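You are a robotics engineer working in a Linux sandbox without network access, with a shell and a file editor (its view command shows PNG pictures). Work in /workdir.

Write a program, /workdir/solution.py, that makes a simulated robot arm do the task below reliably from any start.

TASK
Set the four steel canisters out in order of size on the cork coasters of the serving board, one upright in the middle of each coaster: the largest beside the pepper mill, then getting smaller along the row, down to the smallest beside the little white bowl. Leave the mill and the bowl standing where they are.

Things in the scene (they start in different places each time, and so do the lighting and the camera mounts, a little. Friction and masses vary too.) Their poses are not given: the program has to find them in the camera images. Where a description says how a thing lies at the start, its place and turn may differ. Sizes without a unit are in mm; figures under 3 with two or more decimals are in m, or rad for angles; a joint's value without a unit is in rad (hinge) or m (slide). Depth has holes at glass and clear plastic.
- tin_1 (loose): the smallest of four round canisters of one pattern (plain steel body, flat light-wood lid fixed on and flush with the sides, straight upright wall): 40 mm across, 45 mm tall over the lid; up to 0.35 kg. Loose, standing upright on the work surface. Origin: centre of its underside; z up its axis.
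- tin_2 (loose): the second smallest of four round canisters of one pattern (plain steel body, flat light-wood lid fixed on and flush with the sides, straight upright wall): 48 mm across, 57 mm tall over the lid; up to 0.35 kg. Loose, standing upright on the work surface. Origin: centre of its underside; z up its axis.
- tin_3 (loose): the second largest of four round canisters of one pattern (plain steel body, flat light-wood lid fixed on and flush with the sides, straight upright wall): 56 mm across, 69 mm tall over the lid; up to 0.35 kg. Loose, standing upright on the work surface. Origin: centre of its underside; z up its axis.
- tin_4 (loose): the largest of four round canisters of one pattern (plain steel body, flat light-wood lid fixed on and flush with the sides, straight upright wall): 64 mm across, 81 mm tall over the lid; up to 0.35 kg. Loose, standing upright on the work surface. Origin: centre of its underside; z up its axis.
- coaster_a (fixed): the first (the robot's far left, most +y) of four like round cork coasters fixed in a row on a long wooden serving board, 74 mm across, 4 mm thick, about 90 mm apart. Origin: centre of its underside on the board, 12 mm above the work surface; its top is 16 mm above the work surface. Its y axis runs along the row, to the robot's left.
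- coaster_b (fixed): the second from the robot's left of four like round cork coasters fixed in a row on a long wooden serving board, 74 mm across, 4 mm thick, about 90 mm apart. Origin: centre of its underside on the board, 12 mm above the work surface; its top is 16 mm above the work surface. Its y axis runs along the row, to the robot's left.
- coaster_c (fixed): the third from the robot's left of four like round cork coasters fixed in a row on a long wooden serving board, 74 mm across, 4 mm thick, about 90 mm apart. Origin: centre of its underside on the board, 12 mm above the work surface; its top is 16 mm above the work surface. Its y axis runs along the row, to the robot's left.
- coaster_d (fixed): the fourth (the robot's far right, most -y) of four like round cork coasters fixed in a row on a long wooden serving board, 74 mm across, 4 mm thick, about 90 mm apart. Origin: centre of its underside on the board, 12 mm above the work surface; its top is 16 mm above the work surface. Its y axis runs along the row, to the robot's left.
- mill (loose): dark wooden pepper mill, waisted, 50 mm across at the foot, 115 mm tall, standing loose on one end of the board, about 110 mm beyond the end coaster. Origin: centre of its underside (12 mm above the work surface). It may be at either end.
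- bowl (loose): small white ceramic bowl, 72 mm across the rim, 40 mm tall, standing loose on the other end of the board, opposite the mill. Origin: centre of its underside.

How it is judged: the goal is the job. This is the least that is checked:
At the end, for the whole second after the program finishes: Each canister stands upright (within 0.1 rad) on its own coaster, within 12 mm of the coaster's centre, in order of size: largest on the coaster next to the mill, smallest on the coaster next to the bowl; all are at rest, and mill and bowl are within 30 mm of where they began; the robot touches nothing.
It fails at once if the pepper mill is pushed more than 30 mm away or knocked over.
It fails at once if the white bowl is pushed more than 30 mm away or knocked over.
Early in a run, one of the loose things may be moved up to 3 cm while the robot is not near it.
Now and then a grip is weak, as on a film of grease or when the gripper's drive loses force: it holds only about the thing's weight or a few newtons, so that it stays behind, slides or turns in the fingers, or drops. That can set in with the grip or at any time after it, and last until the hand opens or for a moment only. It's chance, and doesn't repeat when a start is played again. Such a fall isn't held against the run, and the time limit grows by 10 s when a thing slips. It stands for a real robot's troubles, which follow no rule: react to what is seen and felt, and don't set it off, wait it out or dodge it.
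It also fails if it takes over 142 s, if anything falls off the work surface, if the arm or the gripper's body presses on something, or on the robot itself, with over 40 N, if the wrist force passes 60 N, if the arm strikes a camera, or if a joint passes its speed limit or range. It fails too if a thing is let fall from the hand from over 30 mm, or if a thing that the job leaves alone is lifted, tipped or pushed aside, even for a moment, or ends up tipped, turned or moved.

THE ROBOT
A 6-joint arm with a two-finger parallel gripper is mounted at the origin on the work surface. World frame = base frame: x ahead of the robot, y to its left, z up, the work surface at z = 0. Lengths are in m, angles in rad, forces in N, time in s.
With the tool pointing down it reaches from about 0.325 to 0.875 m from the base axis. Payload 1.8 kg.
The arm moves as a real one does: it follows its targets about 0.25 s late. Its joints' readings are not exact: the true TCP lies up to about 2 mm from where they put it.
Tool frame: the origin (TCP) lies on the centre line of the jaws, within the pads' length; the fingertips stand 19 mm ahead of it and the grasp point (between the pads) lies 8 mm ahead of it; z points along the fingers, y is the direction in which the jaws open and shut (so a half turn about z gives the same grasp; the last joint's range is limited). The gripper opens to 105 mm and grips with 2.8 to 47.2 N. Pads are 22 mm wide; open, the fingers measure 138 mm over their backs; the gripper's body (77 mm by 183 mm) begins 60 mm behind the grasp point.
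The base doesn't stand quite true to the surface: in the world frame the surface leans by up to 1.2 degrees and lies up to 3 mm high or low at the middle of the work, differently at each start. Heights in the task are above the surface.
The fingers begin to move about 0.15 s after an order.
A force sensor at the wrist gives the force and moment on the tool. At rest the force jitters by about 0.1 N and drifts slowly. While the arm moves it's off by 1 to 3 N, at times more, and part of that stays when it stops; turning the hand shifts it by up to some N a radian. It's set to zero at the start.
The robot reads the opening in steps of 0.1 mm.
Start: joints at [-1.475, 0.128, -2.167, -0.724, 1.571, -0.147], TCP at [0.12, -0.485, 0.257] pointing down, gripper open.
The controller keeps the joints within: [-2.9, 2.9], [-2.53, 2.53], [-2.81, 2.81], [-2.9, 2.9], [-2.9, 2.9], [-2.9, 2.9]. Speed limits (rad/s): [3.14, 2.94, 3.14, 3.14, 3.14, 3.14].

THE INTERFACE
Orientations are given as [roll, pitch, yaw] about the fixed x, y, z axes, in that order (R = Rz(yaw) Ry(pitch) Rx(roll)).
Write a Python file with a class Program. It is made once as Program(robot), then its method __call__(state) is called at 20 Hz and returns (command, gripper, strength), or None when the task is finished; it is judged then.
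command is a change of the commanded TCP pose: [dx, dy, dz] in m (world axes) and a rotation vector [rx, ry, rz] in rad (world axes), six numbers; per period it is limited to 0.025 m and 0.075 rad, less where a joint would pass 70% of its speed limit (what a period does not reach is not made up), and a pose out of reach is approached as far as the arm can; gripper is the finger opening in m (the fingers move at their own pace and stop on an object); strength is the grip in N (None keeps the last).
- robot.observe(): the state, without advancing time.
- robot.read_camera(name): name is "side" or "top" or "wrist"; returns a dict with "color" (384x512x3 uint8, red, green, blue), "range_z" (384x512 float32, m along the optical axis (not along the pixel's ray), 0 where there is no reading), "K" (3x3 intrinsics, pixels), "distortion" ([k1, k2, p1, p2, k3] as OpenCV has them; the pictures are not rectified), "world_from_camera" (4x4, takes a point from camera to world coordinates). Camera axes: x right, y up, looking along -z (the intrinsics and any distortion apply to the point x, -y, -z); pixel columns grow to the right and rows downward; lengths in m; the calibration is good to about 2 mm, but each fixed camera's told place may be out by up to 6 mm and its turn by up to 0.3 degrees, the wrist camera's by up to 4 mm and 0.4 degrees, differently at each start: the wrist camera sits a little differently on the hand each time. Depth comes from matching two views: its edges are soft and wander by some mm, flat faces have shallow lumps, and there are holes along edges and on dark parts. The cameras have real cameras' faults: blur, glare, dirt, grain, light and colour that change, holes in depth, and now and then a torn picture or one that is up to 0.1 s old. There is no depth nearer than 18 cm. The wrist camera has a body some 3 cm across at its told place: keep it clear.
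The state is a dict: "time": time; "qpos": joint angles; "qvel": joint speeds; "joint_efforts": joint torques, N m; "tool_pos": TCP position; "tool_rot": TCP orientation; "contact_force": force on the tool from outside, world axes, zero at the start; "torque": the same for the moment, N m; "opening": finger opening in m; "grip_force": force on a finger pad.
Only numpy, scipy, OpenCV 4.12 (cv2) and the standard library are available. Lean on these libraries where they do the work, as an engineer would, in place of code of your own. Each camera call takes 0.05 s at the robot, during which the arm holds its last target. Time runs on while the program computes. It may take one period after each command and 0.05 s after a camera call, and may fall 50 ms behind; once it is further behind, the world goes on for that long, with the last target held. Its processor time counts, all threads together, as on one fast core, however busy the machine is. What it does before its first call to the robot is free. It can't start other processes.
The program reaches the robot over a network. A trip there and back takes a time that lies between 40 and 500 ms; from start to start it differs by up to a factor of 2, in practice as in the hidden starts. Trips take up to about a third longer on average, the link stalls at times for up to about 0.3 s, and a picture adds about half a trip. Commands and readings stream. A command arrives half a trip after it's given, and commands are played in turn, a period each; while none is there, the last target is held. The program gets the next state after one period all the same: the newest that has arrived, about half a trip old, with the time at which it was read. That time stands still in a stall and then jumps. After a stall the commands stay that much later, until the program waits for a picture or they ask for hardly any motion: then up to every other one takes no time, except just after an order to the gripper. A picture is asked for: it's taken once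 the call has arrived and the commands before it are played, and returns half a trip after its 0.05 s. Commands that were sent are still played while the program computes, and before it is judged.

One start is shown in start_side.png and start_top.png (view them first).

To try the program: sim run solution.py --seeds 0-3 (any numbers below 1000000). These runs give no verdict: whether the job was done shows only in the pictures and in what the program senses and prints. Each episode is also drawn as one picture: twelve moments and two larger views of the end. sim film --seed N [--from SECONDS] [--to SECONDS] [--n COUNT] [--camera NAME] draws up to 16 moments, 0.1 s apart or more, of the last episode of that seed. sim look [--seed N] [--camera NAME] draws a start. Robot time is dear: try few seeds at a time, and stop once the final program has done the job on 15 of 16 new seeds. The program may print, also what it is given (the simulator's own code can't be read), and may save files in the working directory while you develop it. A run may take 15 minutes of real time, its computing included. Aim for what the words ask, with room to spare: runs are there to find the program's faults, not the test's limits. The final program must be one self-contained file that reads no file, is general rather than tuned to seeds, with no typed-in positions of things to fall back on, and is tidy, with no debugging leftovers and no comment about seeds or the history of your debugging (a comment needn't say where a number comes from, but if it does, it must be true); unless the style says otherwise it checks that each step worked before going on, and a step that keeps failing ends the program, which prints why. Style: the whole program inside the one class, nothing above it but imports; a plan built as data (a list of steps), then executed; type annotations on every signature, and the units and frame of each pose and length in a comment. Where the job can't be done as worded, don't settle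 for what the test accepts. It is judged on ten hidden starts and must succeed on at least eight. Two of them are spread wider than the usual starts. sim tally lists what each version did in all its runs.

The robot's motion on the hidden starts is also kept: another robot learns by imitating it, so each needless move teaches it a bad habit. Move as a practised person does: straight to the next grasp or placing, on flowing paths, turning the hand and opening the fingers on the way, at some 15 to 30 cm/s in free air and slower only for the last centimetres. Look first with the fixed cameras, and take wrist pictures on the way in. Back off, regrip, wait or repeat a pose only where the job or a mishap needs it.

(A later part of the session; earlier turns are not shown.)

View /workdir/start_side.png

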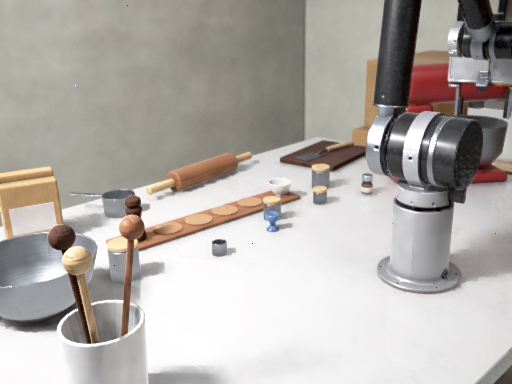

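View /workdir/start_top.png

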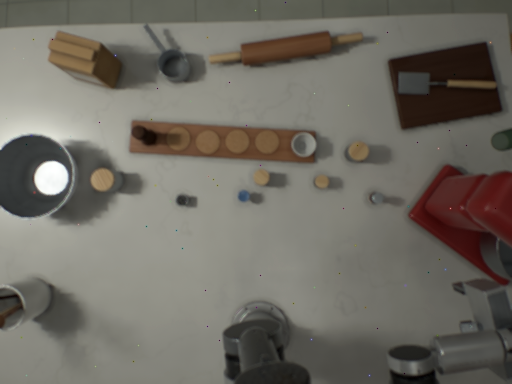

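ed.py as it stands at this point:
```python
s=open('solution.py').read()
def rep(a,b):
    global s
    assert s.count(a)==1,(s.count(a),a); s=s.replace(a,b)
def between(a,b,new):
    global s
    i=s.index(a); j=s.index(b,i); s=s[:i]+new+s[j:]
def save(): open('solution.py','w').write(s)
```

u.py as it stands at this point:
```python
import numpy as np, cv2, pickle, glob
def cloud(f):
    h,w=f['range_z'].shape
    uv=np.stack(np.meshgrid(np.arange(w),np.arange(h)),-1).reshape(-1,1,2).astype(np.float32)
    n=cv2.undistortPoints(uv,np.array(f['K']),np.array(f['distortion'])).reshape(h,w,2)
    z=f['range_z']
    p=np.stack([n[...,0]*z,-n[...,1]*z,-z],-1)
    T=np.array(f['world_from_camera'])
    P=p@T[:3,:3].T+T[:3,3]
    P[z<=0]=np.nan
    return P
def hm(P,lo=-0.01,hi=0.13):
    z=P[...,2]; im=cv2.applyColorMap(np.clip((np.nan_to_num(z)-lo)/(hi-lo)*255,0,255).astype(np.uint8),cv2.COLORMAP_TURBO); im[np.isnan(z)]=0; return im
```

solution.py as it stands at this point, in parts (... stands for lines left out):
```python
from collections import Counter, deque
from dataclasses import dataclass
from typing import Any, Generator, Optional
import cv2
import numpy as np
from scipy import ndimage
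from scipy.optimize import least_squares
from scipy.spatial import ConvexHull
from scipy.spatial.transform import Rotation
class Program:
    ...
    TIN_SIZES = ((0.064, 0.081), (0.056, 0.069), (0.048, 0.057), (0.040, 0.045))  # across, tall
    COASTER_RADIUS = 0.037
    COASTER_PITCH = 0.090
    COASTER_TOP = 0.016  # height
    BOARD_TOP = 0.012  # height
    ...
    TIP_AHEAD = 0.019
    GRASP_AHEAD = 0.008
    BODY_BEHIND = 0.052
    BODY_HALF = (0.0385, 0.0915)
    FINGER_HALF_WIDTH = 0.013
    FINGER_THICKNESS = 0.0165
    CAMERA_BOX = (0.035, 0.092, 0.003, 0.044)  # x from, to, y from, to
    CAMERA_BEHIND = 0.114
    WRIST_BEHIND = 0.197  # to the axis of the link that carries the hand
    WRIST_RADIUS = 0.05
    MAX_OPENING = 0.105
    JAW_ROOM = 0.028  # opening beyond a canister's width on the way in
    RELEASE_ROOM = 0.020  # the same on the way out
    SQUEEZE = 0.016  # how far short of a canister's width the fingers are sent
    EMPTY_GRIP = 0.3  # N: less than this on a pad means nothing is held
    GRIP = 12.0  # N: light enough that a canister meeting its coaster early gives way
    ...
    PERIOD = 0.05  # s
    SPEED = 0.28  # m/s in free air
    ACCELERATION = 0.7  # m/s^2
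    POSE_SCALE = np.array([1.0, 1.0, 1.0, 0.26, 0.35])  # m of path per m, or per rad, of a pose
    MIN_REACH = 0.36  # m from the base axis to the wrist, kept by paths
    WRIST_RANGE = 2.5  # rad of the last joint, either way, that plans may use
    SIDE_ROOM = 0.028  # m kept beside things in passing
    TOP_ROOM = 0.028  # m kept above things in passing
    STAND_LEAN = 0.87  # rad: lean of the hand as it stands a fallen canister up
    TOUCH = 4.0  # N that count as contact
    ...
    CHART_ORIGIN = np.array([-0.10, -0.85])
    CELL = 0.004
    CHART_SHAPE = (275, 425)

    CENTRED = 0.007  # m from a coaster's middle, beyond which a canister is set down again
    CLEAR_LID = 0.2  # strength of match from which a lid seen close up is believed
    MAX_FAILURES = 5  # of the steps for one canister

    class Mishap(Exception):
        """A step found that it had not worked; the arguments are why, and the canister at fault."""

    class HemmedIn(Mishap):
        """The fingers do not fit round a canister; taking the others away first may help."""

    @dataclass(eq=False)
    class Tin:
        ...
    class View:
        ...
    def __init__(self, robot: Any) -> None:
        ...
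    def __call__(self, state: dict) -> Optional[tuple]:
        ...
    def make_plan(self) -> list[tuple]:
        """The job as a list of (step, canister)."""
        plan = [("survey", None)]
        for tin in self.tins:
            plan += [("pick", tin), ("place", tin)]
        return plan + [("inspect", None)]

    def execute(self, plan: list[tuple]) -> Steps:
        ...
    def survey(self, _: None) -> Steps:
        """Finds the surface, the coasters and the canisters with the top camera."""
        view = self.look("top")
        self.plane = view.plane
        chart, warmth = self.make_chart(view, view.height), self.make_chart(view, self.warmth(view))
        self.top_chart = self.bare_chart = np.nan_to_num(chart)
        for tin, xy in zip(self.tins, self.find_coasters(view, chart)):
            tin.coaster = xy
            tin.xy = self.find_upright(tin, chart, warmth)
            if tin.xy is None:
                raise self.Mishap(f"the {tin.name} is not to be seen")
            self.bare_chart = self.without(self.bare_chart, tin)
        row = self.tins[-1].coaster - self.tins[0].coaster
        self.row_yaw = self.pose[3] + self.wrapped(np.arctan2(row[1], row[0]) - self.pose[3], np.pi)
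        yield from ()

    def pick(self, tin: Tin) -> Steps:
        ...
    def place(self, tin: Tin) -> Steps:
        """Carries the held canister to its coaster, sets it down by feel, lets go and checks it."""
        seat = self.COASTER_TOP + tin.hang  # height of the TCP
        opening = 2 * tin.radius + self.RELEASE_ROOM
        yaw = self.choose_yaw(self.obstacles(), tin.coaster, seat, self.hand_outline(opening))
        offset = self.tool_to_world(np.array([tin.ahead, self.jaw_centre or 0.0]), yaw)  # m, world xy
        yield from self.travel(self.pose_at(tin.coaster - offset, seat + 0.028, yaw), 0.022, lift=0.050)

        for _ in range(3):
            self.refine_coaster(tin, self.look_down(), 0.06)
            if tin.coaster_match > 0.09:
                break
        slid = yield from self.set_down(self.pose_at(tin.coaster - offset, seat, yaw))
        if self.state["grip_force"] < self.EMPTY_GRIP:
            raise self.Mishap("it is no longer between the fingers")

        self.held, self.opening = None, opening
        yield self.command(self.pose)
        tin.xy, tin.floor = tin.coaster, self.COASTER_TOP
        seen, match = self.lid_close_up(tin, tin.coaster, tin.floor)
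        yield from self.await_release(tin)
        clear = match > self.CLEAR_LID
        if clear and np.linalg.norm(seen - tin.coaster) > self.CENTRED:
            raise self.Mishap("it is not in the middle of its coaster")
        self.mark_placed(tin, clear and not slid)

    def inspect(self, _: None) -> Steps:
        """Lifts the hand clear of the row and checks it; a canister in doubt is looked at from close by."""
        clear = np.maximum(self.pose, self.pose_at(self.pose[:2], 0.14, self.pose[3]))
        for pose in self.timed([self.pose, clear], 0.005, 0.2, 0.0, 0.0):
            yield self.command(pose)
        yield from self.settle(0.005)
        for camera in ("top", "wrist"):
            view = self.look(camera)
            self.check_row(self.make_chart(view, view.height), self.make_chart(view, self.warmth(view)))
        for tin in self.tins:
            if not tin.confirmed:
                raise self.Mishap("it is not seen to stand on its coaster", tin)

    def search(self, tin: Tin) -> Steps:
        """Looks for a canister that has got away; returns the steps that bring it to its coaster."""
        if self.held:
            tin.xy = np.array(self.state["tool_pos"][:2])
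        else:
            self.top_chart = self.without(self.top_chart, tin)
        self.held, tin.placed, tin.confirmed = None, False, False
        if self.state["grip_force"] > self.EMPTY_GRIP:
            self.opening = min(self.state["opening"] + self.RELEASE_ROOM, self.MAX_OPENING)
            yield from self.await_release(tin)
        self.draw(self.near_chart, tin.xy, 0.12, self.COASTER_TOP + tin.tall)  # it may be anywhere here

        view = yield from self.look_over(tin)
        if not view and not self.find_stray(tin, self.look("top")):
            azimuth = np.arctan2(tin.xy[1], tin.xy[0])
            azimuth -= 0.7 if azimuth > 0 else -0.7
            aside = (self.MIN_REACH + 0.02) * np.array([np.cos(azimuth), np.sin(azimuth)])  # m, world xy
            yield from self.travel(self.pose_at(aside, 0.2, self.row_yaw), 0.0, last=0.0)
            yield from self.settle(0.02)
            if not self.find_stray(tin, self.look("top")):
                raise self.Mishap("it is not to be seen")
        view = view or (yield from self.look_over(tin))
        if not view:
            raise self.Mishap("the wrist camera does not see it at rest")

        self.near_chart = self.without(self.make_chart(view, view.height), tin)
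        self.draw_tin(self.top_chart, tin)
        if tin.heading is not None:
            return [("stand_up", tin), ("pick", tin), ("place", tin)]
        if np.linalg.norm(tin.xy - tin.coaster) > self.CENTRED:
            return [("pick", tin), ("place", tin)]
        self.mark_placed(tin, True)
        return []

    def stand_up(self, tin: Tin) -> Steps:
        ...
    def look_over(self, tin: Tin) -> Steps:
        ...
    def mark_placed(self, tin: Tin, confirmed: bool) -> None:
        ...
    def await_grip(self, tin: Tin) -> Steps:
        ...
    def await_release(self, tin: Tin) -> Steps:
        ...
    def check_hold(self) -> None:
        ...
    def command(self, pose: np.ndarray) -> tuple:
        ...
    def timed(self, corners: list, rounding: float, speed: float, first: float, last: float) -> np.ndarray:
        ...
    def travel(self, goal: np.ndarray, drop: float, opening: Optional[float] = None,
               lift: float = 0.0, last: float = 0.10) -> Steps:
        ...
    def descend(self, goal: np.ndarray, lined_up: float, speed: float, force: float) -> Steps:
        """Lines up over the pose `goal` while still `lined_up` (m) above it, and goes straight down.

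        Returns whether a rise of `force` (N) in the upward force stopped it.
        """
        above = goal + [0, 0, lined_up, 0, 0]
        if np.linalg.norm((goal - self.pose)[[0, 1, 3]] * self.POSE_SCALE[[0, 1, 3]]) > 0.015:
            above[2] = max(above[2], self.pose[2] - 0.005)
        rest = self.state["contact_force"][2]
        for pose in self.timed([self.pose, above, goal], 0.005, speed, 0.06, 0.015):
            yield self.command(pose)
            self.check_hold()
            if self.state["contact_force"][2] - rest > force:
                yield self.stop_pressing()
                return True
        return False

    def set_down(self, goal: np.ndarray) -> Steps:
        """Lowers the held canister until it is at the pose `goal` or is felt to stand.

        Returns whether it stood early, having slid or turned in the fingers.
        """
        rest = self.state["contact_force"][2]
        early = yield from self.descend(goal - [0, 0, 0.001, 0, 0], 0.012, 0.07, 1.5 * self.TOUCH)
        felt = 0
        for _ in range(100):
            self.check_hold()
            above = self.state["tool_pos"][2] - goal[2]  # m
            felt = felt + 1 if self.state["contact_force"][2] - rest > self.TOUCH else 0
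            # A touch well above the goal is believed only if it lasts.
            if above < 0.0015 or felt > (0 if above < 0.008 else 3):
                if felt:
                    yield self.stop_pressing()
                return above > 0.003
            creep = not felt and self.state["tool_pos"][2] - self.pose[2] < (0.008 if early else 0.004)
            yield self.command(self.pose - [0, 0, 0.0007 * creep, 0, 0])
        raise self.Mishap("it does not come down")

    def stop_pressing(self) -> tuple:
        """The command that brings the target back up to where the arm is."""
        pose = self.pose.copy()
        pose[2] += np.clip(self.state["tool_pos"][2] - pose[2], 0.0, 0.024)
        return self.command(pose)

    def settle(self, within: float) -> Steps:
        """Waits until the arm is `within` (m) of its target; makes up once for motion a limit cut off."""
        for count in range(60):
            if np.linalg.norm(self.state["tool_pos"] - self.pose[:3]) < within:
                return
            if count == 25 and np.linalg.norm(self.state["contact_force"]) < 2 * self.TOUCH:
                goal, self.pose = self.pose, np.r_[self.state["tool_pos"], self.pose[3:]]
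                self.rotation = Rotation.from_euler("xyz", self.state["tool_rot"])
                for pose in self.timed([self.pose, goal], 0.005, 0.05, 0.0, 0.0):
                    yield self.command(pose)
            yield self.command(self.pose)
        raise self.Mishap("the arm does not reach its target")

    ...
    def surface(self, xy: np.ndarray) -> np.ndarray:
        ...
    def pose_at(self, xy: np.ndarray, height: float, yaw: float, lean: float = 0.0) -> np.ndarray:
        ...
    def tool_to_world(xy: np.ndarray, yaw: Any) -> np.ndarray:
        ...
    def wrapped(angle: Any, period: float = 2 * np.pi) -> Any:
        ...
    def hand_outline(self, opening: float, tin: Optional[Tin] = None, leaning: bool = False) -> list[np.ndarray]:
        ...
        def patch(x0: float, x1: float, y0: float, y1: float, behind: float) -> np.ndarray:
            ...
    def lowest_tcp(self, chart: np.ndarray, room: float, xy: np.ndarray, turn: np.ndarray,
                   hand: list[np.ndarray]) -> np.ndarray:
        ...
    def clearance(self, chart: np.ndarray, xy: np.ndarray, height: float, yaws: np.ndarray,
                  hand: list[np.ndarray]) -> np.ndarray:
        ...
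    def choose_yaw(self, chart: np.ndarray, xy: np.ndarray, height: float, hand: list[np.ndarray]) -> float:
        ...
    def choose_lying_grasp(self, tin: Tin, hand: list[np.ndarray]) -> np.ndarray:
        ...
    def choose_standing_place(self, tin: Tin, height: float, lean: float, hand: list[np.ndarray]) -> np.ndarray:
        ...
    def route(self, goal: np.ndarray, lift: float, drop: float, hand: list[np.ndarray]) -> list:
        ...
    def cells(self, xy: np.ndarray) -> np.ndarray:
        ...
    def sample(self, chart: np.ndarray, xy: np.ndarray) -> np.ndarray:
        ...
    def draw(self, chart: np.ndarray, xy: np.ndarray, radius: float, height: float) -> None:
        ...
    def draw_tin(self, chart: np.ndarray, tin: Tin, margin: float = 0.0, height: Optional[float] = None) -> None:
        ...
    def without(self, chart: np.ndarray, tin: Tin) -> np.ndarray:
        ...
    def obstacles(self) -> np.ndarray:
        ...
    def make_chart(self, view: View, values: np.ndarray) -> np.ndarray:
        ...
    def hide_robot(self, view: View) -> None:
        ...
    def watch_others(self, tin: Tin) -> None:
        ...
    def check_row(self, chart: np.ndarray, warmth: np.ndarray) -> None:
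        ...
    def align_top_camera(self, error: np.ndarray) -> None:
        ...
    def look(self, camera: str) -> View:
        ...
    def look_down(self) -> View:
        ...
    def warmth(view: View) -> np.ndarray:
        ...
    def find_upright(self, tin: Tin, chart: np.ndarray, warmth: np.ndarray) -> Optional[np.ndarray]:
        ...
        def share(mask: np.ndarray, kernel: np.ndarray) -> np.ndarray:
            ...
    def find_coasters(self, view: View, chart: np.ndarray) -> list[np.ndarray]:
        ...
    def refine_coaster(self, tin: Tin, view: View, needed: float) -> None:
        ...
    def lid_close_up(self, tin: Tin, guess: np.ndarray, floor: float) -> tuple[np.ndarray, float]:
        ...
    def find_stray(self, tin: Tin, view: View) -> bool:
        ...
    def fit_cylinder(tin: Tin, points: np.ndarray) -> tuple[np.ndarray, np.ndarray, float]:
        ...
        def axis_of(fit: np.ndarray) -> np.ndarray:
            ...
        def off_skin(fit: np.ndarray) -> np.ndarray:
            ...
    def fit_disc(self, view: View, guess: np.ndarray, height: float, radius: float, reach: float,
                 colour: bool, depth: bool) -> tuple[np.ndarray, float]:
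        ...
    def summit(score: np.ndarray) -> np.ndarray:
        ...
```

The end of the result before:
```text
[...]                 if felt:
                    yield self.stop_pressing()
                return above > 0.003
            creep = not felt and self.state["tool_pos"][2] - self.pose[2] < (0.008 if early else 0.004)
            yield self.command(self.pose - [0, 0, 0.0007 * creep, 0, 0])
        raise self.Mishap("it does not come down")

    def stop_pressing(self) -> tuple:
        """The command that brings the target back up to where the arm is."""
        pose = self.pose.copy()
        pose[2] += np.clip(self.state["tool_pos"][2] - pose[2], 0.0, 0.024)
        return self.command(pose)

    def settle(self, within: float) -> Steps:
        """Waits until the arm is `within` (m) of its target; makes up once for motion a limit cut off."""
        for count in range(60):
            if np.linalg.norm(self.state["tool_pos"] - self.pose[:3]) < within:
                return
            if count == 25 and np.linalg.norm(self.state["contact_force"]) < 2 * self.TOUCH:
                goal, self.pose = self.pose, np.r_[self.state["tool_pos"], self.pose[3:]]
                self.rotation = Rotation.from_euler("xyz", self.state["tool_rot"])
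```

```bash
cd /workdir; cat > edit6.py <<'E'
from ed import *
rep('''            for tin in self.tins:
                tin.confirmed = False  # it may have struck them
''','''            for tin in self.tins:
                if np.linalg.norm(tin.xy - self.state["tool_pos"][:2]) < 0.2:
                    tin.confirmed = False  # the falling one may have struck it
''')
rep('''            tin.xy = np.array(self.state["tool_pos"][:2])
        else:''','''            tin.xy = np.array(self.state["tool_pos"][:2])
            for _ in range(2):
                yield self.halt_descent(0.015)
        else:''')
between("    def stop_pressing","    def settle(",'''    def halt_descent(self, back: float = 0.0) -> tuple:
        """The command that brings a target below the arm up towards `back` (m) above where the arm is."""
        pose = self.pose.copy()
        pose[2] += np.clip(self.state["tool_pos"][2] + back - pose[2], 0.0, 0.018)
        return self.command(pose)

''')
import ed
ed.s=ed.s.replace("self.stop_pressing()","self.halt_descent()")
rep('''                yield self.halt_descent()
                return True''','''                for _ in range(2):
                    yield self.halt_descent()
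                return True''')
rep('''"""Carries the held canister to its coaster, sets it down by feel, lets go and checks it."""''','''"""Carries the held canister to its coaster, sets it down, lets go and checks it."""''')
rep("the arguments are why, and the canister at fault.","its arguments: why, and optionally which canister.")
rep('''        yield from ()
''','''        yield from ()  # the arm stays where it is
''')
save()
E
python3 edit6.py; sed -n 480,900p solution.py
cat > margins.py <<'E'
from u import *
import solution
np.set_printoptions(precision=2,suppress=True,linewidth=200)
class Rb:
    def read_camera(s,c): return s.f
    def observe(s): return s.st
class P(solution.Program):
    def summit(s,score):
        r=solution.Program.summit(score)
        if score.shape==s.CHART_SHAPE:
            q=score.copy(); cv2.circle(q,(int(r[1]),int(r[0])),10,-1,-1); s.m.append('%.2f/%.2f'%(score.max(),q.max()))
        return r
for fn in sorted(glob.glob('data/p0*')+glob.glob('data/r_*')):
    try: d=pickle.load(open(fn,'rb'))
    except Exception: continue
    rb=Rb(); rb.f,rb.st=(d['top'][0],d['st']) if 'top' in d else d['pics'][0][1:3]
    p=P(rb); p.m=[]; p(rb.st); print(fn[-12:],p.m[:4],np.array([t.xy for t in p.tins]).ravel(),p.tins[0].coaster,p.tins[3].coaster)
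E
python3 margins.py
```

```text
            if np.linalg.norm(self.state["tool_pos"] - self.pose[:3]) < within:
                return
            if count == 25 and np.linalg.norm(self.state["contact_force"]) < 2 * self.TOUCH:
                goal, self.pose = self.pose, np.r_[self.state["tool_pos"], self.pose[3:]]
                self.rotation = Rotation.from_euler("xyz", self.state["tool_rot"])
                for pose in self.timed([self.pose, goal], 0.005, 0.05, 0.0, 0.0):
                    yield self.command(pose)
            yield self.command(self.pose)
        raise self.Mishap("the arm does not reach its target")

    # ------------------------------------------------------------------ planning

    def surface(self, xy: np.ndarray) -> np.ndarray:
        """World z (m) of the work surface at world `xy` (m)."""
        return xy @ self.plane[:2] + self.plane[2]

    def pose_at(self, xy: np.ndarray, height: float, yaw: float, lean: float = 0.0) -> np.ndarray:
        """The pose with the TCP at world `xy` and at `height` (m)."""
        return np.r_[xy, self.surface(xy) + height, yaw, lean]

    @staticmethod
    def tool_to_world(xy: np.ndarray, yaw: Any) -> np.ndarray:
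        """Offsets `xy` (m) of the downward tool frame as world offsets; it is its own inverse."""
        cos, sin = np.cos(yaw), np.sin(yaw)
        return np.stack([xy[..., 0] * cos + xy[..., 1] * sin, xy[..., 0] * sin - xy[..., 1] * cos], -1)

    @staticmethod
    def wrapped(angle: Any, period: float = 2 * np.pi) -> Any:
        """The `angle` (rad) brought to within half a `period` of zero."""
        return (angle + period / 2) % period - period / 2

    def hand_outline(self, opening: float, tin: Optional[Tin] = None, leaning: bool = False) -> list[np.ndarray]:
        """Points on the underside of each part of the hand at `opening` (m), and of a held canister.

        Each point is tool x, tool y and how far it is behind the TCP, m. A hand that is `leaning`
        can touch with its upper parts too.
        """
        def patch(x0: float, x1: float, y0: float, y1: float, behind: float) -> np.ndarray:
            x, y = np.meshgrid(np.linspace(x0, x1, int((x1 - x0) / 0.02) + 2),
                               np.linspace(y0, y1, int((y1 - y0) / 0.02) + 2))
            return np.column_stack([x.ravel(), y.ravel(), np.full(x.size, behind)])

        finger = patch(-self.FINGER_HALF_WIDTH, self.FINGER_HALF_WIDTH,
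                       opening / 2, opening / 2 + self.FINGER_THICKNESS, -self.TIP_AHEAD)
        x, y = self.BODY_HALF
        fingers, body = np.vstack([finger, finger * [1, -1, 1]]), patch(-x, x, -y, y, self.BODY_BEHIND)
        camera = patch(*self.CAMERA_BOX, self.CAMERA_BEHIND)
        parts = [fingers, body, camera]
        if leaning:
            r = self.WRIST_RADIUS
            parts += [fingers + [0, 0, 0.025], fingers + [0, 0, 0.05], body + [0, 0, 0.04], body + [0, 0, 0.08],
                      camera + [0, 0, 0.04]] + [patch(-r, r, -r, r, self.WRIST_BEHIND + z) for z in (-0.03, r)]
        if tin:
            angles = np.linspace(0, 2 * np.pi, 12, endpoint=False)
            circle = np.column_stack([np.cos(angles), np.sin(angles), np.zeros(12)])
            if leaning:
                rim = circle[:, [0, 2, 1]] * (np.hypot(tin.radius, tin.tall / 2) + self.GRASP_AHEAD)
                parts += [rim + [0, side * tin.radius, 0] for side in (-1, 1)]
            else:
                parts.append(circle * tin.radius - [0, 0, tin.hang])
        return parts

    def lowest_tcp(self, chart: np.ndarray, room: float, xy: np.ndarray, turn: np.ndarray,
                   hand: list[np.ndarray]) -> np.ndarray:
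        """The least height (m) of the TCP at world `xy`, with `turn` = [yaw, lean], above the chart.

        Things are taken to be `room` (m) wider than they are.
        """
        reach = round(room / self.CELL)
        padded = cv2.dilate(chart, cv2.getStructuringElement(cv2.MORPH_ELLIPSE, (2 * reach + 1,) * 2))
        x, y, behind = np.vstack(hand).T
        cos, sin = np.cos(turn[..., 1:]), np.sin(turn[..., 1:])
        level = np.stack(np.broadcast_arrays(x * cos + behind * sin, y), axis=-1)
        points = xy[..., None, :] + self.tool_to_world(level, turn[..., :1])
        return (self.sample(padded, points) + x * sin - behind * cos).max(axis=-1)

    def clearance(self, chart: np.ndarray, xy: np.ndarray, height: float, yaws: np.ndarray,
                  hand: list[np.ndarray]) -> np.ndarray:
        """For each yaw, the least sideways gap (m) to the chart with the TCP at world `xy`, `height`."""
        gaps = []
        for part in hand:
            free = ~(chart > height + part[0, 2] - 0.006)
            distance = cv2.distanceTransform(free.astype(np.uint8), cv2.DIST_L2, 5) * self.CELL
            points = xy + self.tool_to_world(part[:, :2], yaws[:, None])
            gaps.append(self.sample(distance, points).min(axis=1) - self.CELL / 2)
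        return np.min(gaps, axis=0)

    def choose_yaw(self, chart: np.ndarray, xy: np.ndarray, height: float, hand: list[np.ndarray]) -> float:
        """The yaw that leaves the hand room at world `xy`, `height` (m) with the least turning."""
        yaws = self.pose[3] + np.radians(np.arange(-180, 181, 5))
        yaws = yaws[np.abs(np.arctan2(xy[1], xy[0]) - yaws) < self.WRIST_RANGE]
        lack = np.clip(1 - self.clearance(chart, xy, height, yaws, hand) / 0.028, 0, None)
        cost = 8 * lack ** 2 + np.abs(yaws - self.pose[3]) + 0.6 * (yaws - self.row_yaw) ** 2
        return float(yaws[np.argmin(cost)])

    def choose_lying_grasp(self, tin: Tin, hand: list[np.ndarray]) -> np.ndarray:
        """The pose that grips a lying canister across its body, leaning as far to the lid as is free."""
        azimuth = np.arctan2(tin.xy[1], tin.xy[0])
        # Leaning towards the base brings the arm's wrist low, so is kept smaller.
        most = np.pi / 2 - self.STAND_LEAN - 0.28 * max(0.0, -np.cos(tin.heading - azimuth))
        side, lean, share = (grid.ravel() for grid in np.meshgrid(
            [1, -1], np.linspace(most, 0.3, 5), np.arange(-0.12, 0.31, 0.06)))
        yaw = azimuth + self.wrapped(tin.heading + (side < 0) * np.pi - azimuth)
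        xy = tin.xy + np.outer(share * tin.tall + self.GRASP_AHEAD * np.sin(lean),
                               [np.cos(tin.heading), np.sin(tin.heading)])
        turn = np.column_stack([yaw, side * lean])
        on_axis = tin.floor + tin.radius + self.GRASP_AHEAD * np.cos(lean)  # height of the TCP
        others = np.maximum(self.without(self.top_chart, tin), self.near_chart)
        raised = np.maximum(0.0, self.lowest_tcp(others, 0.004, xy, turn, hand) + 0.004 - on_axis)
        free = (raised < 0.010) & (np.abs(yaw - azimuth) < self.WRIST_RANGE - 0.3)
        if not free.any():
            raise self.HemmedIn("it lies where the fingers cannot get round it")
        cost = 0.2 * np.abs(yaw - self.pose[3]) + 50 * raised - 5 * lean + 2 * np.abs(share - 0.12)
        best = np.argmin(np.where(free, cost, np.inf))
        return self.pose_at(xy[best], on_axis[best] + raised[best], *turn[best])

    def choose_standing_place(self, tin: Tin, height: float, lean: float, hand: list[np.ndarray]) -> np.ndarray:
        """The nearest pose at `height` (m) and `lean` over bare surface, with the hand to the side."""
        radius, azimuth, side = (grid.ravel() for grid in np.meshgrid(
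            np.arange(0.38, 0.61, 0.03), np.arange(-0.8, 0.81, 0.08), [-1.5, -1.1, -0.7, 0.7, 1.1, 1.5]))
        outward = np.column_stack([np.cos(azimuth), np.sin(azimuth)])
        xy = radius[:, None] * outward
        yaw = azimuth + self.wrapped(side + (0 if lean > 0 else np.pi))
        turn = np.column_stack([yaw, np.full(len(yaw), lean)])
        chart = self.obstacles()
        taken = (ndimage.median_filter(chart, 3) > 0.009) | (chart > 0.016)
        things = np.where(taken, chart + 0.01, np.float32(-1))
        free = self.lowest_tcp(things, 0.016, xy, turn, hand) < height
        free &= self.lowest_tcp(things, tin.radius + 0.04, xy, turn, [np.zeros((1, 3))]) < 0
        wrist = xy + self.tool_to_world(np.array([self.WRIST_BEHIND * np.sin(lean), 0.0]), yaw)
        for share in np.arange(0.4, 1.0, 0.1):  # along the link, from the base's side to the hand
            free &= (self.lowest_tcp(things, self.WRIST_RADIUS, share * wrist, turn, [np.zeros((1, 3))])
                     < height + self.WRIST_BEHIND * np.cos(lean) - self.WRIST_RADIUS)
        free &= np.abs(yaw - azimuth) < self.WRIST_RANGE - 0.3
        if not free.any():
            raise self.Mishap("there is no free place to stand it on")
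        cost = np.linalg.norm(xy - tin.xy, axis=1) + 0.08 * np.abs(yaw - self.pose[3])
        best = np.argmin(np.where(free, cost, np.inf))
        return self.pose_at(xy[best], height, yaw[best], lean)

    def route(self, goal: np.ndarray, lift: float, drop: float, hand: list[np.ndarray]) -> list:
        """Corner poses of a short, low, clear way to the pose `goal`; `lift`, `drop` (m) as in travel."""
        start = self.pose
        u = np.linspace(0, 1, 33)
        chord = goal[:2] - start[:2]
        bows = np.array([0, -0.1, 0.1, -0.2, 0.2, -0.35, 0.35])  # sideways, as shares of the chord
        early, late = (grid.reshape(-1, 1) for grid in np.meshgrid(bows, bows))
        aside = 3 * u * (1 - u) * (early * (1 - u) + late * u)
        xy = start[:2] + u[:, None] * chord + aside[..., None] * [-chord[1], chord[0]]
        turn = start[3:] + u[:, None] * (goal[3:] - start[3:])
        wrist = xy + self.tool_to_world(np.outer(self.WRIST_BEHIND * np.sin(turn[:, 1]), [1, 0]), turn[:, 0])
        reach = np.linalg.norm(wrist, axis=-1, keepdims=True)
        xy += wrist * np.maximum(0, min(self.MIN_REACH, reach[0, [0, -1]].min()) / reach - 1)

        lowest = self.lowest_tcp(self.obstacles(), self.SIDE_ROOM, xy, turn, hand) + self.TOP_ROOM + self.surface(xy)
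        lowest[:, 0] = np.maximum(lowest[:, 0], start[2] + lift)
        lowest[:, -1] = np.maximum(lowest[:, -1], goal[2] + drop)

        routes = []
        for track, floor in zip(xy, lowest):
            hull = ConvexHull(np.column_stack([np.r_[u, 0, 1], np.r_[floor, -1, -1]]))
            ridge = np.sort(hull.vertices[hull.vertices < len(u)])
            z = np.interp(u, u[ridge], floor[ridge])
            corners = np.vstack([start, np.column_stack([track, z, turn]), goal])
            length = np.linalg.norm(np.diff(corners[:, :3], axis=0), axis=1).sum()
            routes.append((length + z.mean(), corners))
        return list(routes[int(np.argmin([cost for cost, _ in routes]))][1])

    # ------------------------------------------------------------------ charts

    def cells(self, xy: np.ndarray) -> np.ndarray:
        """World `xy` (m) as fractional (row, column) of a chart."""
        return (xy - self.CHART_ORIGIN) / self.CELL

    def sample(self, chart: np.ndarray, xy: np.ndarray) -> np.ndarray:
        """The chart's values at world `xy` (m)."""
        return ndimage.map_coordinates(chart, np.moveaxis(self.cells(xy), -1, 0), order=1, mode="nearest")

    def draw(self, chart: np.ndarray, xy: np.ndarray, radius: float, height: float) -> None:
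        """Sets a disc of `radius` about world `xy` to `height` (m)."""
        centre = np.round(self.cells(xy)[::-1] * 16).astype(int)
        cv2.circle(chart, tuple(centre.tolist()), round(radius / self.CELL * 16), float(height), -1, shift=4)

    def draw_tin(self, chart: np.ndarray, tin: Tin, margin: float = 0.0, height: Optional[float] = None) -> None:
        """Sets the canister's footprint, wider by `margin`, to its own height or to `height` (m)."""
        if tin.heading is None:
            self.draw(chart, tin.xy, tin.radius + margin, tin.floor + tin.tall if height is None else height)
            return
        corners = np.array([[1, 1], [1, -1], [-1, -1], [-1, 1]]) * [tin.tall / 2 + margin, tin.radius + margin]
        corners = self.cells(tin.xy + self.tool_to_world(corners, tin.heading))[:, ::-1]
        cv2.fillConvexPoly(chart, np.round(corners * 16).astype(np.int32),
                           float(tin.floor + 2 * tin.radius if height is None else height), shift=4)

    def without(self, chart: np.ndarray, tin: Tin) -> np.ndarray:
        """A copy of the chart less the canister and its blurred rim."""
        chart = np.nan_to_num(chart)
        cleared = chart.copy()
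        self.draw_tin(cleared, tin, 0.011 if tin.heading is None else 0.005, tin.floor)
        return np.minimum(chart, cleared)

    def obstacles(self) -> np.ndarray:
        """All that either camera has seen standing, as one chart."""
        return np.maximum(self.top_chart, self.near_chart)

    def make_chart(self, view: View, values: np.ndarray) -> np.ndarray:
        """For each cell the greatest of the per-pixel `values` that fall in it."""
        seen = np.isfinite(values) & np.isfinite(view.height)
        rows, columns = np.round(self.cells(view.points[seen, :2])).astype(int).T
        inside = (rows >= 0) & (rows < self.CHART_SHAPE[0]) & (columns >= 0) & (columns < self.CHART_SHAPE[1])
        chart = np.full(self.CHART_SHAPE, -np.inf, np.float32)
        np.maximum.at(chart.ravel(), (rows * self.CHART_SHAPE[1] + columns)[inside],
                      values[seen][inside].astype(np.float32))
        return np.where(np.isfinite(chart), chart, np.float32(np.nan))

    def hide_robot(self, view: View) -> None:
        """Blanks the heights of the arm and the hand in a top picture."""
        tcp = np.asarray(self.state["tool_pos"], np.float32)
        x, y = view.points[..., 0], view.points[..., 1]
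        share = np.clip((x * tcp[0] + y * tcp[1]) / (tcp[:2] @ tcp[:2]), 0, 1)
        from_arm = np.hypot(x - share * tcp[0], y - share * tcp[1])
        robot = ((from_arm < 0.12) & (view.height > 0.16) | (from_arm < 0.25) & (view.height > 0.40)
                 | (np.hypot(x - tcp[0], y - tcp[1]) < 0.12) & (view.points[..., 2] > tcp[2] - 0.03)
                 | (np.hypot(x, y) < 0.2))
        view.height[cv2.dilate(robot.astype(np.uint8), np.ones((9, 9), np.uint8)) > 0] = np.nan

    def watch_others(self, tin: Tin) -> None:
        """Looks from the top whether anything but this canister has been moved."""
        view = self.look("top")
        chart, warmth = self.make_chart(view, view.height), self.make_chart(view, self.warmth(view))
        self.top_chart = np.where(np.isnan(chart), self.top_chart, chart)
        for other in self.tins:
            if other is not tin and not other.placed:
                xy = self.find_upright(other, chart, warmth)
                if xy is not None:
                    other.xy = xy
        self.check_row(chart, warmth)

    def check_row(self, chart: np.ndarray, warmth: np.ndarray) -> None:
        """Confirms or doubts each placed canister that the charts of one picture show."""
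        for tin in self.tins:
            lid = tin.coaster + np.mgrid[-1:1:9j, -1:1:9j].reshape(2, -1).T * 0.7 * tin.radius  # m, world xy
            rows, columns = np.round(self.cells(lid)).astype(int).T
            if tin.placed and np.isfinite(chart[rows, columns]).mean() > 0.85:
                xy = self.find_upright(tin, chart, warmth)
                tin.confirmed = xy is not None and np.linalg.norm(xy - tin.coaster) < self.CENTRED + 0.002

    def align_top_camera(self, error: np.ndarray) -> None:
        """Takes in that the wrist camera saw a thing `error` (m, world xy) from where the top one did."""
        if np.linalg.norm(error + self.top_shift) > 0.016:
            return
        self.top_errors.append(error + self.top_shift)
        change = np.median(self.top_errors, axis=0) - self.top_shift
        self.top_shift += change
        self.top_chart, self.bare_chart = (ndimage.shift(chart, np.round(change / self.CELL), order=0)
                                           for chart in (self.top_chart, self.bare_chart))
        for tin in self.tins:
            if not tin.placed:
                tin.xy = tin.xy + change
            if not tin.coaster_match:
                tin.coaster = tin.coaster + change

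    # ------------------------------------------------------------------ seeing

    def look(self, camera: str) -> View:
        """Takes a picture and finds the work surface in it."""
        frame = self.robot.read_camera(camera)
        self.state = self.robot.observe()
        frame = dict(frame, world_from_camera=np.array(frame["world_from_camera"]))
        if camera == "top":
            frame["world_from_camera"][:2, 3] += self.top_shift
        depth = np.where(frame["range_z"] > 0, frame["range_z"], np.float32(np.nan))
        if camera not in self.rays:
            pixels = np.indices(depth.shape, np.float32)[::-1].reshape(2, -1).T.copy()
            xy = cv2.undistortPoints(pixels, np.array(frame["K"]), np.array(frame["distortion"]))[:, 0]
            self.rays[camera] = np.dstack([xy[:, 0].reshape(depth.shape), -xy[:, 1].reshape(depth.shape),
                                           -np.ones_like(depth)])
        points = cv2.transform(self.rays[camera] * depth[..., None], frame["world_from_camera"][:3])

        some = points[::5, ::5].reshape(-1, 3).astype(float)
        some = some[(np.abs(some[:, 2] - self.surface(some[:, :2])) < 0.025)
                    & (np.linalg.norm(some[:, :2], axis=1) < 0.85)]
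        plane = self.plane.copy()
        if len(some) > 200:
            terms = np.column_stack([some[:, :2], np.ones(len(some))])
            plane[2] += np.percentile(some[:, 2] - terms @ plane, 35)
            for band in (0.006, 0.005, 0.004, 0.003, 0.003, 0.003):
                on = np.abs(some[:, 2] - terms @ plane) < band
                plane = np.linalg.lstsq(terms[on], some[on, 2], rcond=None)[0]
        height = cv2.transform(points, np.array([[-plane[0], -plane[1], 1, -plane[2]]]))
        view = self.View(frame, points, plane, height, 0.003 if camera == "top" else 0.0015)
        if camera == "top":
            self.hide_robot(view)
        return view

    def look_down(self) -> View:
        """A wrist picture on the way down, which also sets the level of the surface.

        A stale picture shows the surface too low, so a level that is new must be seen twice.
        """
        for _ in range(3):
            view = self.look("wrist")
            shift = view.plane @ np.r_[self.pose[:2], 1] - self.surface(self.pose[:2])  # m
            self.plane[2] += shift
            if abs(shift) < 0.0025:
                break
        return view

    @staticmethod
    def warmth(view: View) -> np.ndarray:
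        """Per pixel, the log of red over blue beyond the work surface's: high on wood, low on steel."""
        colour = view.frame["color"].astype(np.float32) + 8
        warmth = np.log(colour[..., 0] / colour[..., 2])
        return warmth - np.median(warmth[::4, ::4][np.abs(view.height[::4, ::4]) < 0.004])

    def find_upright(self, tin: Tin, chart: np.ndarray, warmth: np.ndarray) -> Optional[np.ndarray]:
        """World xy (m) of a free-standing wooden disc of the size and height of the canister's lid."""
        def share(mask: np.ndarray, kernel: np.ndarray) -> np.ndarray:
            return cv2.filter2D(mask.astype(np.float32), -1, kernel.astype(np.float32) / kernel.sum())

        distance = np.hypot(*np.mgrid[-13:14, -13:14]) * self.CELL
        disc = distance < tin.radius - 0.002
        ring = (distance > tin.radius + 0.004) & (distance < tin.radius + 0.012)
        level = np.abs(chart - tin.floor - tin.tall) < 0.006
        score = (share(level * np.where(warmth > 0.08, 1.0, 0.6), disc)
                 - 2 * share(chart > tin.floor + tin.tall - 0.012, ring))
        score = cv2.GaussianBlur(score, (0, 0), 0.8)
        if score.max() < 0.5:
            return None
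        return self.CHART_ORIGIN + self.summit(score) * self.CELL

    def find_coasters(self, view: View, chart: np.ndarray) -> list[np.ndarray]:
        """World xy (m) of the four coasters, from the mill's end of the board to the bowl's."""
        heights = ndimage.median_filter(np.nan_to_num(chart), 3)
        flat = ((heights > self.BOARD_TOP - 0.005) & (heights < self.COASTER_TOP + 0.006)).astype(np.uint8)
        flat = cv2.morphologyEx(flat, cv2.MORPH_OPEN, np.ones((3, 3), np.uint8))
        boards = []
        for contour in cv2.findContours(flat, cv2.RETR_EXTERNAL, cv2.CHAIN_APPROX_SIMPLE)[0]:
            box = self.CHART_ORIGIN + cv2.boxPoints(cv2.minAreaRect(contour))[:, ::-1] * self.CELL
            sides = np.diff(box[:3], axis=0)
            lengths = np.linalg.norm(sides, axis=1)
            if lengths.max() > 4 * self.COASTER_PITCH and 0.06 < lengths.min() < 0.15:
                boards.append((cv2.contourArea(contour), box.mean(axis=0), sides[lengths.argmax()] / lengths.max()))
        if not boards:
            raise self.Mishap("the serving board is not to be seen")
        _, middle, row = boards[int(np.argmax([board[0] for board in boards]))]

        # The mill and the bowl stand 110 mm beyond the end coasters; the mill is darker and taller.
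        brightness = view.frame["color"].mean(axis=2)
        ends = []
        for sign in (1, -1):
            end = middle + sign * row * (1.5 * self.COASTER_PITCH + 0.110)
            offset = view.points[..., :2] - end
            there = (np.abs(offset @ row) < 0.08) & (np.abs(offset @ [-row[1], row[0]]) < 0.04) & (view.height > 0.025)
            if there.sum() < 20:
                ends.append((0.0, 0.0, end))
                continue
            xy = view.points[there, :2].mean(axis=0)
            ends.append((np.percentile(view.height[there], 90), np.median(brightness[there]), xy))
        (height_a, bright_a, xy_a), (height_b, bright_b, xy_b) = ends
        if (bright_a - bright_b) / 100 + (height_b - height_a) / 0.07 < 0:
            row = -row
        middle = middle + row * (((xy_a + xy_b) / 2 - middle) @ row)
        return [self.fit_disc(view, middle + row * self.COASTER_PITCH * place, self.COASTER_TOP,
                              self.COASTER_RADIUS, 0.022, colour=True, depth=True)[0]
                for place in (-1.5, -0.5, 0.5, 1.5)]

    def refine_coaster(self, tin: Tin, view: View, needed: float) -> None:
        """Takes the place of a free coaster from a wrist picture that matches it better than `needed`."""
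        if tin.placed:
            return
        xy, match = self.fit_disc(view, tin.coaster, self.COASTER_TOP, self.COASTER_RADIUS,
                                  0.010 if tin.coaster_match else 0.020, colour=False, depth=True)
        if match > max(needed, 0.55 * tin.coaster_match):
            if not tin.coaster_match:
                self.align_top_camera(xy - tin.coaster)
            tin.coaster, tin.coaster_match = xy, match

    def lid_close_up(self, tin: Tin, guess: np.ndarray, floor: float) -> tuple[np.ndarray, float]:
        """World xy (m) of the lid between the fingers, near `guess`, and the strength of its match.

        It is too near for depth; its outline includes the lid's side, so is sought a little lower.
        """
        return self.fit_disc(self.look("wrist"), guess, floor + tin.tall - 0.003, tin.radius, 0.015,
                             colour=True, depth=False)

    def find_stray(self, tin: Tin, view: View) -> bool:
        """Looks for the canister, in any attitude, in what is new to the scene; notes its pose."""
        known = self.bare_chart.copy()
        for other in self.tins:
            if other is not tin:
                self.draw_tin(known, other)
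        new = self.make_chart(view, view.height) > cv2.dilate(known, np.ones((3, 3), np.uint8)) + 0.016
        new = cv2.morphologyEx(new.astype(np.uint8), cv2.MORPH_OPEN, np.ones((2, 2), np.uint8))
        _, labels, stats, middles = cv2.connectedComponentsWithStats(new)
        nearest_first = 1 + np.argsort(np.linalg.norm(middles[1:, ::-1] - self.cells(tin.xy), axis=1))
        large = stats[nearest_first, cv2.CC_STAT_AREA] * self.CELL ** 2 > 0.6 * np.pi * tin.radius ** 2
        for label in nearest_first[large][:3]:
            blob = ndimage.binary_dilation(labels == label).astype(np.float32)
            pixels = view.height > self.COASTER_TOP + 0.006
            pixels[pixels] = self.sample(blob, view.points[pixels, :2]) > 0.5
            points = np.column_stack([view.points[pixels, :2], view.height[pixels]])  # m: world xy, height
            centre, axis, misfit = self.fit_cylinder(tin, points[::len(points) // 300 + 1].astype(float))
            axis *= np.sign(axis[2])
            standing = axis[2] > 0.8
            floor = centre[2] - (tin.tall / 2 if standing else tin.radius)  # height
            if misfit > view.noise or not -2 * view.noise < floor < self.COASTER_TOP + 0.008:
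                continue
            warmth = self.warmth(view)[pixels]
            along = (points - centre) @ axis
            if standing:
                if np.median(warmth[along >= np.median(along)]) < 0.04:
                    raise self.Mishap("it stands on its lid")
                tin.xy, tin.heading = (centre + axis * tin.tall / 2)[:2], None
            else:
                ridge = np.linalg.norm(points - centre - np.outer(along, axis) - [0, 0, tin.radius], axis=1) \
                    < 0.6 * tin.radius
                if ridge.sum() < 10:
                    continue
                first, last = np.percentile(along[ridge], [1, 99])
                tin.xy = (centre + axis * (first + last) / 2)[:2]
                axis *= np.sign(warmth[ridge & (along > last - 0.006)].mean()
84332037.pkl ['0.83/0.02', '0.78/0.10', '0.81/0.27', '0.72/0.32'] [ 0.43  0.26  0.45 -0.14  0.49  0.15  0.47 -0.23] [0.65 0.07] [ 0.62 -0.2 ]
93401814.pkl ['0.83/0.01', '0.79/0.18', '0.80/0.24', '0.73/0.33'] [ 0.42  0.19  0.48 -0.04  0.41 -0.26  0.53  0.04] [ 0.69 -0.01] [0.65 0.26]
58224561.pkl ['0.82/0.03', '0.82/0.12', '0.82/0.25', '0.79/0.35'] [ 0.4  -0.22  0.43  0.13  0.52  0.33  0.55 -0.28] [0.65 0.15] [ 0.66 -0.12]
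77538775.pkl ['0.86/0.03', '0.79/0.03', '0.80/0.22', '0.76/0.28'] [ 0.52 -0.17  0.46 -0.34  0.55  0.07  0.41  0.23] [ 0.64 -0.15] [0.68 0.12]
63449991.pkl ['0.81/0.03', '0.80/0.17', '0.78/0.22', '0.67/0.35'] [ 0.54 -0.34  0.45 -0.03  0.49  0.15  0.43  0.41] [ 0.63 -0.13] [0.65 0.14]
42649078.pkl ['0.81/0.03', '0.79/0.20', '0.79/0.29', '0.80/0.30'] [ 0.52 -0.04  0.35 -0.24  0.46  0.14  0.54  0.31] [0.64 0.19] [ 0.64 -0.08]
98498747.pkl ['0.81/0.03', '0.80/0.17', '0.78/0.22', '0.67/0.35'] [ 0.54 -0.34  0.45 -0.03  0.49  0.15  0.43  0.41] [ 0.63 -0.13] [0.65 0.14]
05628118.pkl ['0.83/0.02', '0.78/0.10', '0.81/0.27', '0.72/0.32'] [ 0.43  0.26  0.45 -0.14  0.49  0.15  0.47 -0.23] [0.65 0.07] [ 0.62 -0.2 ]
74581328.pkl ['0.81/0.03', '0.79/0.20', '0.79/0.29', '0.80/0.30'] [ 0.52 -0.04  0.35 -0.24  0.46  0.14  0.54  0.31] [0.64 0.19] [ 0.64 -0.08]
04417360.pkl ['0.82/0.03', '0.76/0.20', '0.80/0.25', '0.76/0.29'] [ 0.41 -0.24  0.49  0.13  0.49 -0.08  0.4   0.2 ] [ 0.65 -0.09] [0.63 0.18]
08969013.pkl ['0.82/0.00', '0.78/0.18', '0.81/0.27', '0.72/0.37'] [ 0.38  0.18  0.36 -0.37  0.48  0.33  0.5  -0.15] [ 0.63 -0.  ] [0.62 0.26]
36389770.pkl ['0.82/0.03', '0.76/0.20', '0.80/0.25', '0.76/0.29'] [ 0.41 -0.24  0.49  0.13  0.49 -0.08  0.4   0.2 ] [ 0.65 -0.09] [0.63 0.18]
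59760635.pkl ['0.80/0.02', '0.79/0.14', '0.79/0.26', '0.72/0.29'] [ 0.46  0.12  0.55 -0.22  0.44 -0.32  0.52  0.29] [ 0.66 -0.15] [0.68 0.11]
57805562.pkl ['0.84/0.02', '0.77/0.17', '0.75/0.27', '0.76/0.33'] [ 0.41  0.25  0.45 -0.02  0.48  0.15  0.5  -0.45] [ 0.54 -0.24] [0.56 0.03]
61450592.pkl ['0.83/0.03', '0.82/0.26', '0.79/0.22', '0.78/0.34'] [ 0.55  0.13  0.37  0.28  0.52 -0.08  0.42 -0.25] [0.66 0.06] [ 0.64 -0.2 ]
87343428.pkl ['0.84/0.02', '0.77/0.17', '0.75/0.27', '0.76/0.33'] [ 0.41  0.25  0.45 -0.02  0.48  0.15  0.5  -0.45] [ 0.54 -0.24] [0.56 0.03]
94527787.pkl ['0.80/0.04', '0.79/0.17', '0.83/0.20', '0.73/0.28'] [ 0.45 -0.19  0.39  0.19  0.45 -0.36  0.39  0.39] [0.64 0.01] [0.65 0.28]
14700652.pkl ['0.79/0.01', '0.78/0.13', '0.79/0.25', '0.76/0.36'] [ 0.42  0.1   0.53 -0.31  0.45 -0.06  0.5   0.28] [0.65 0.14] [ 0.68 -0.13]
```

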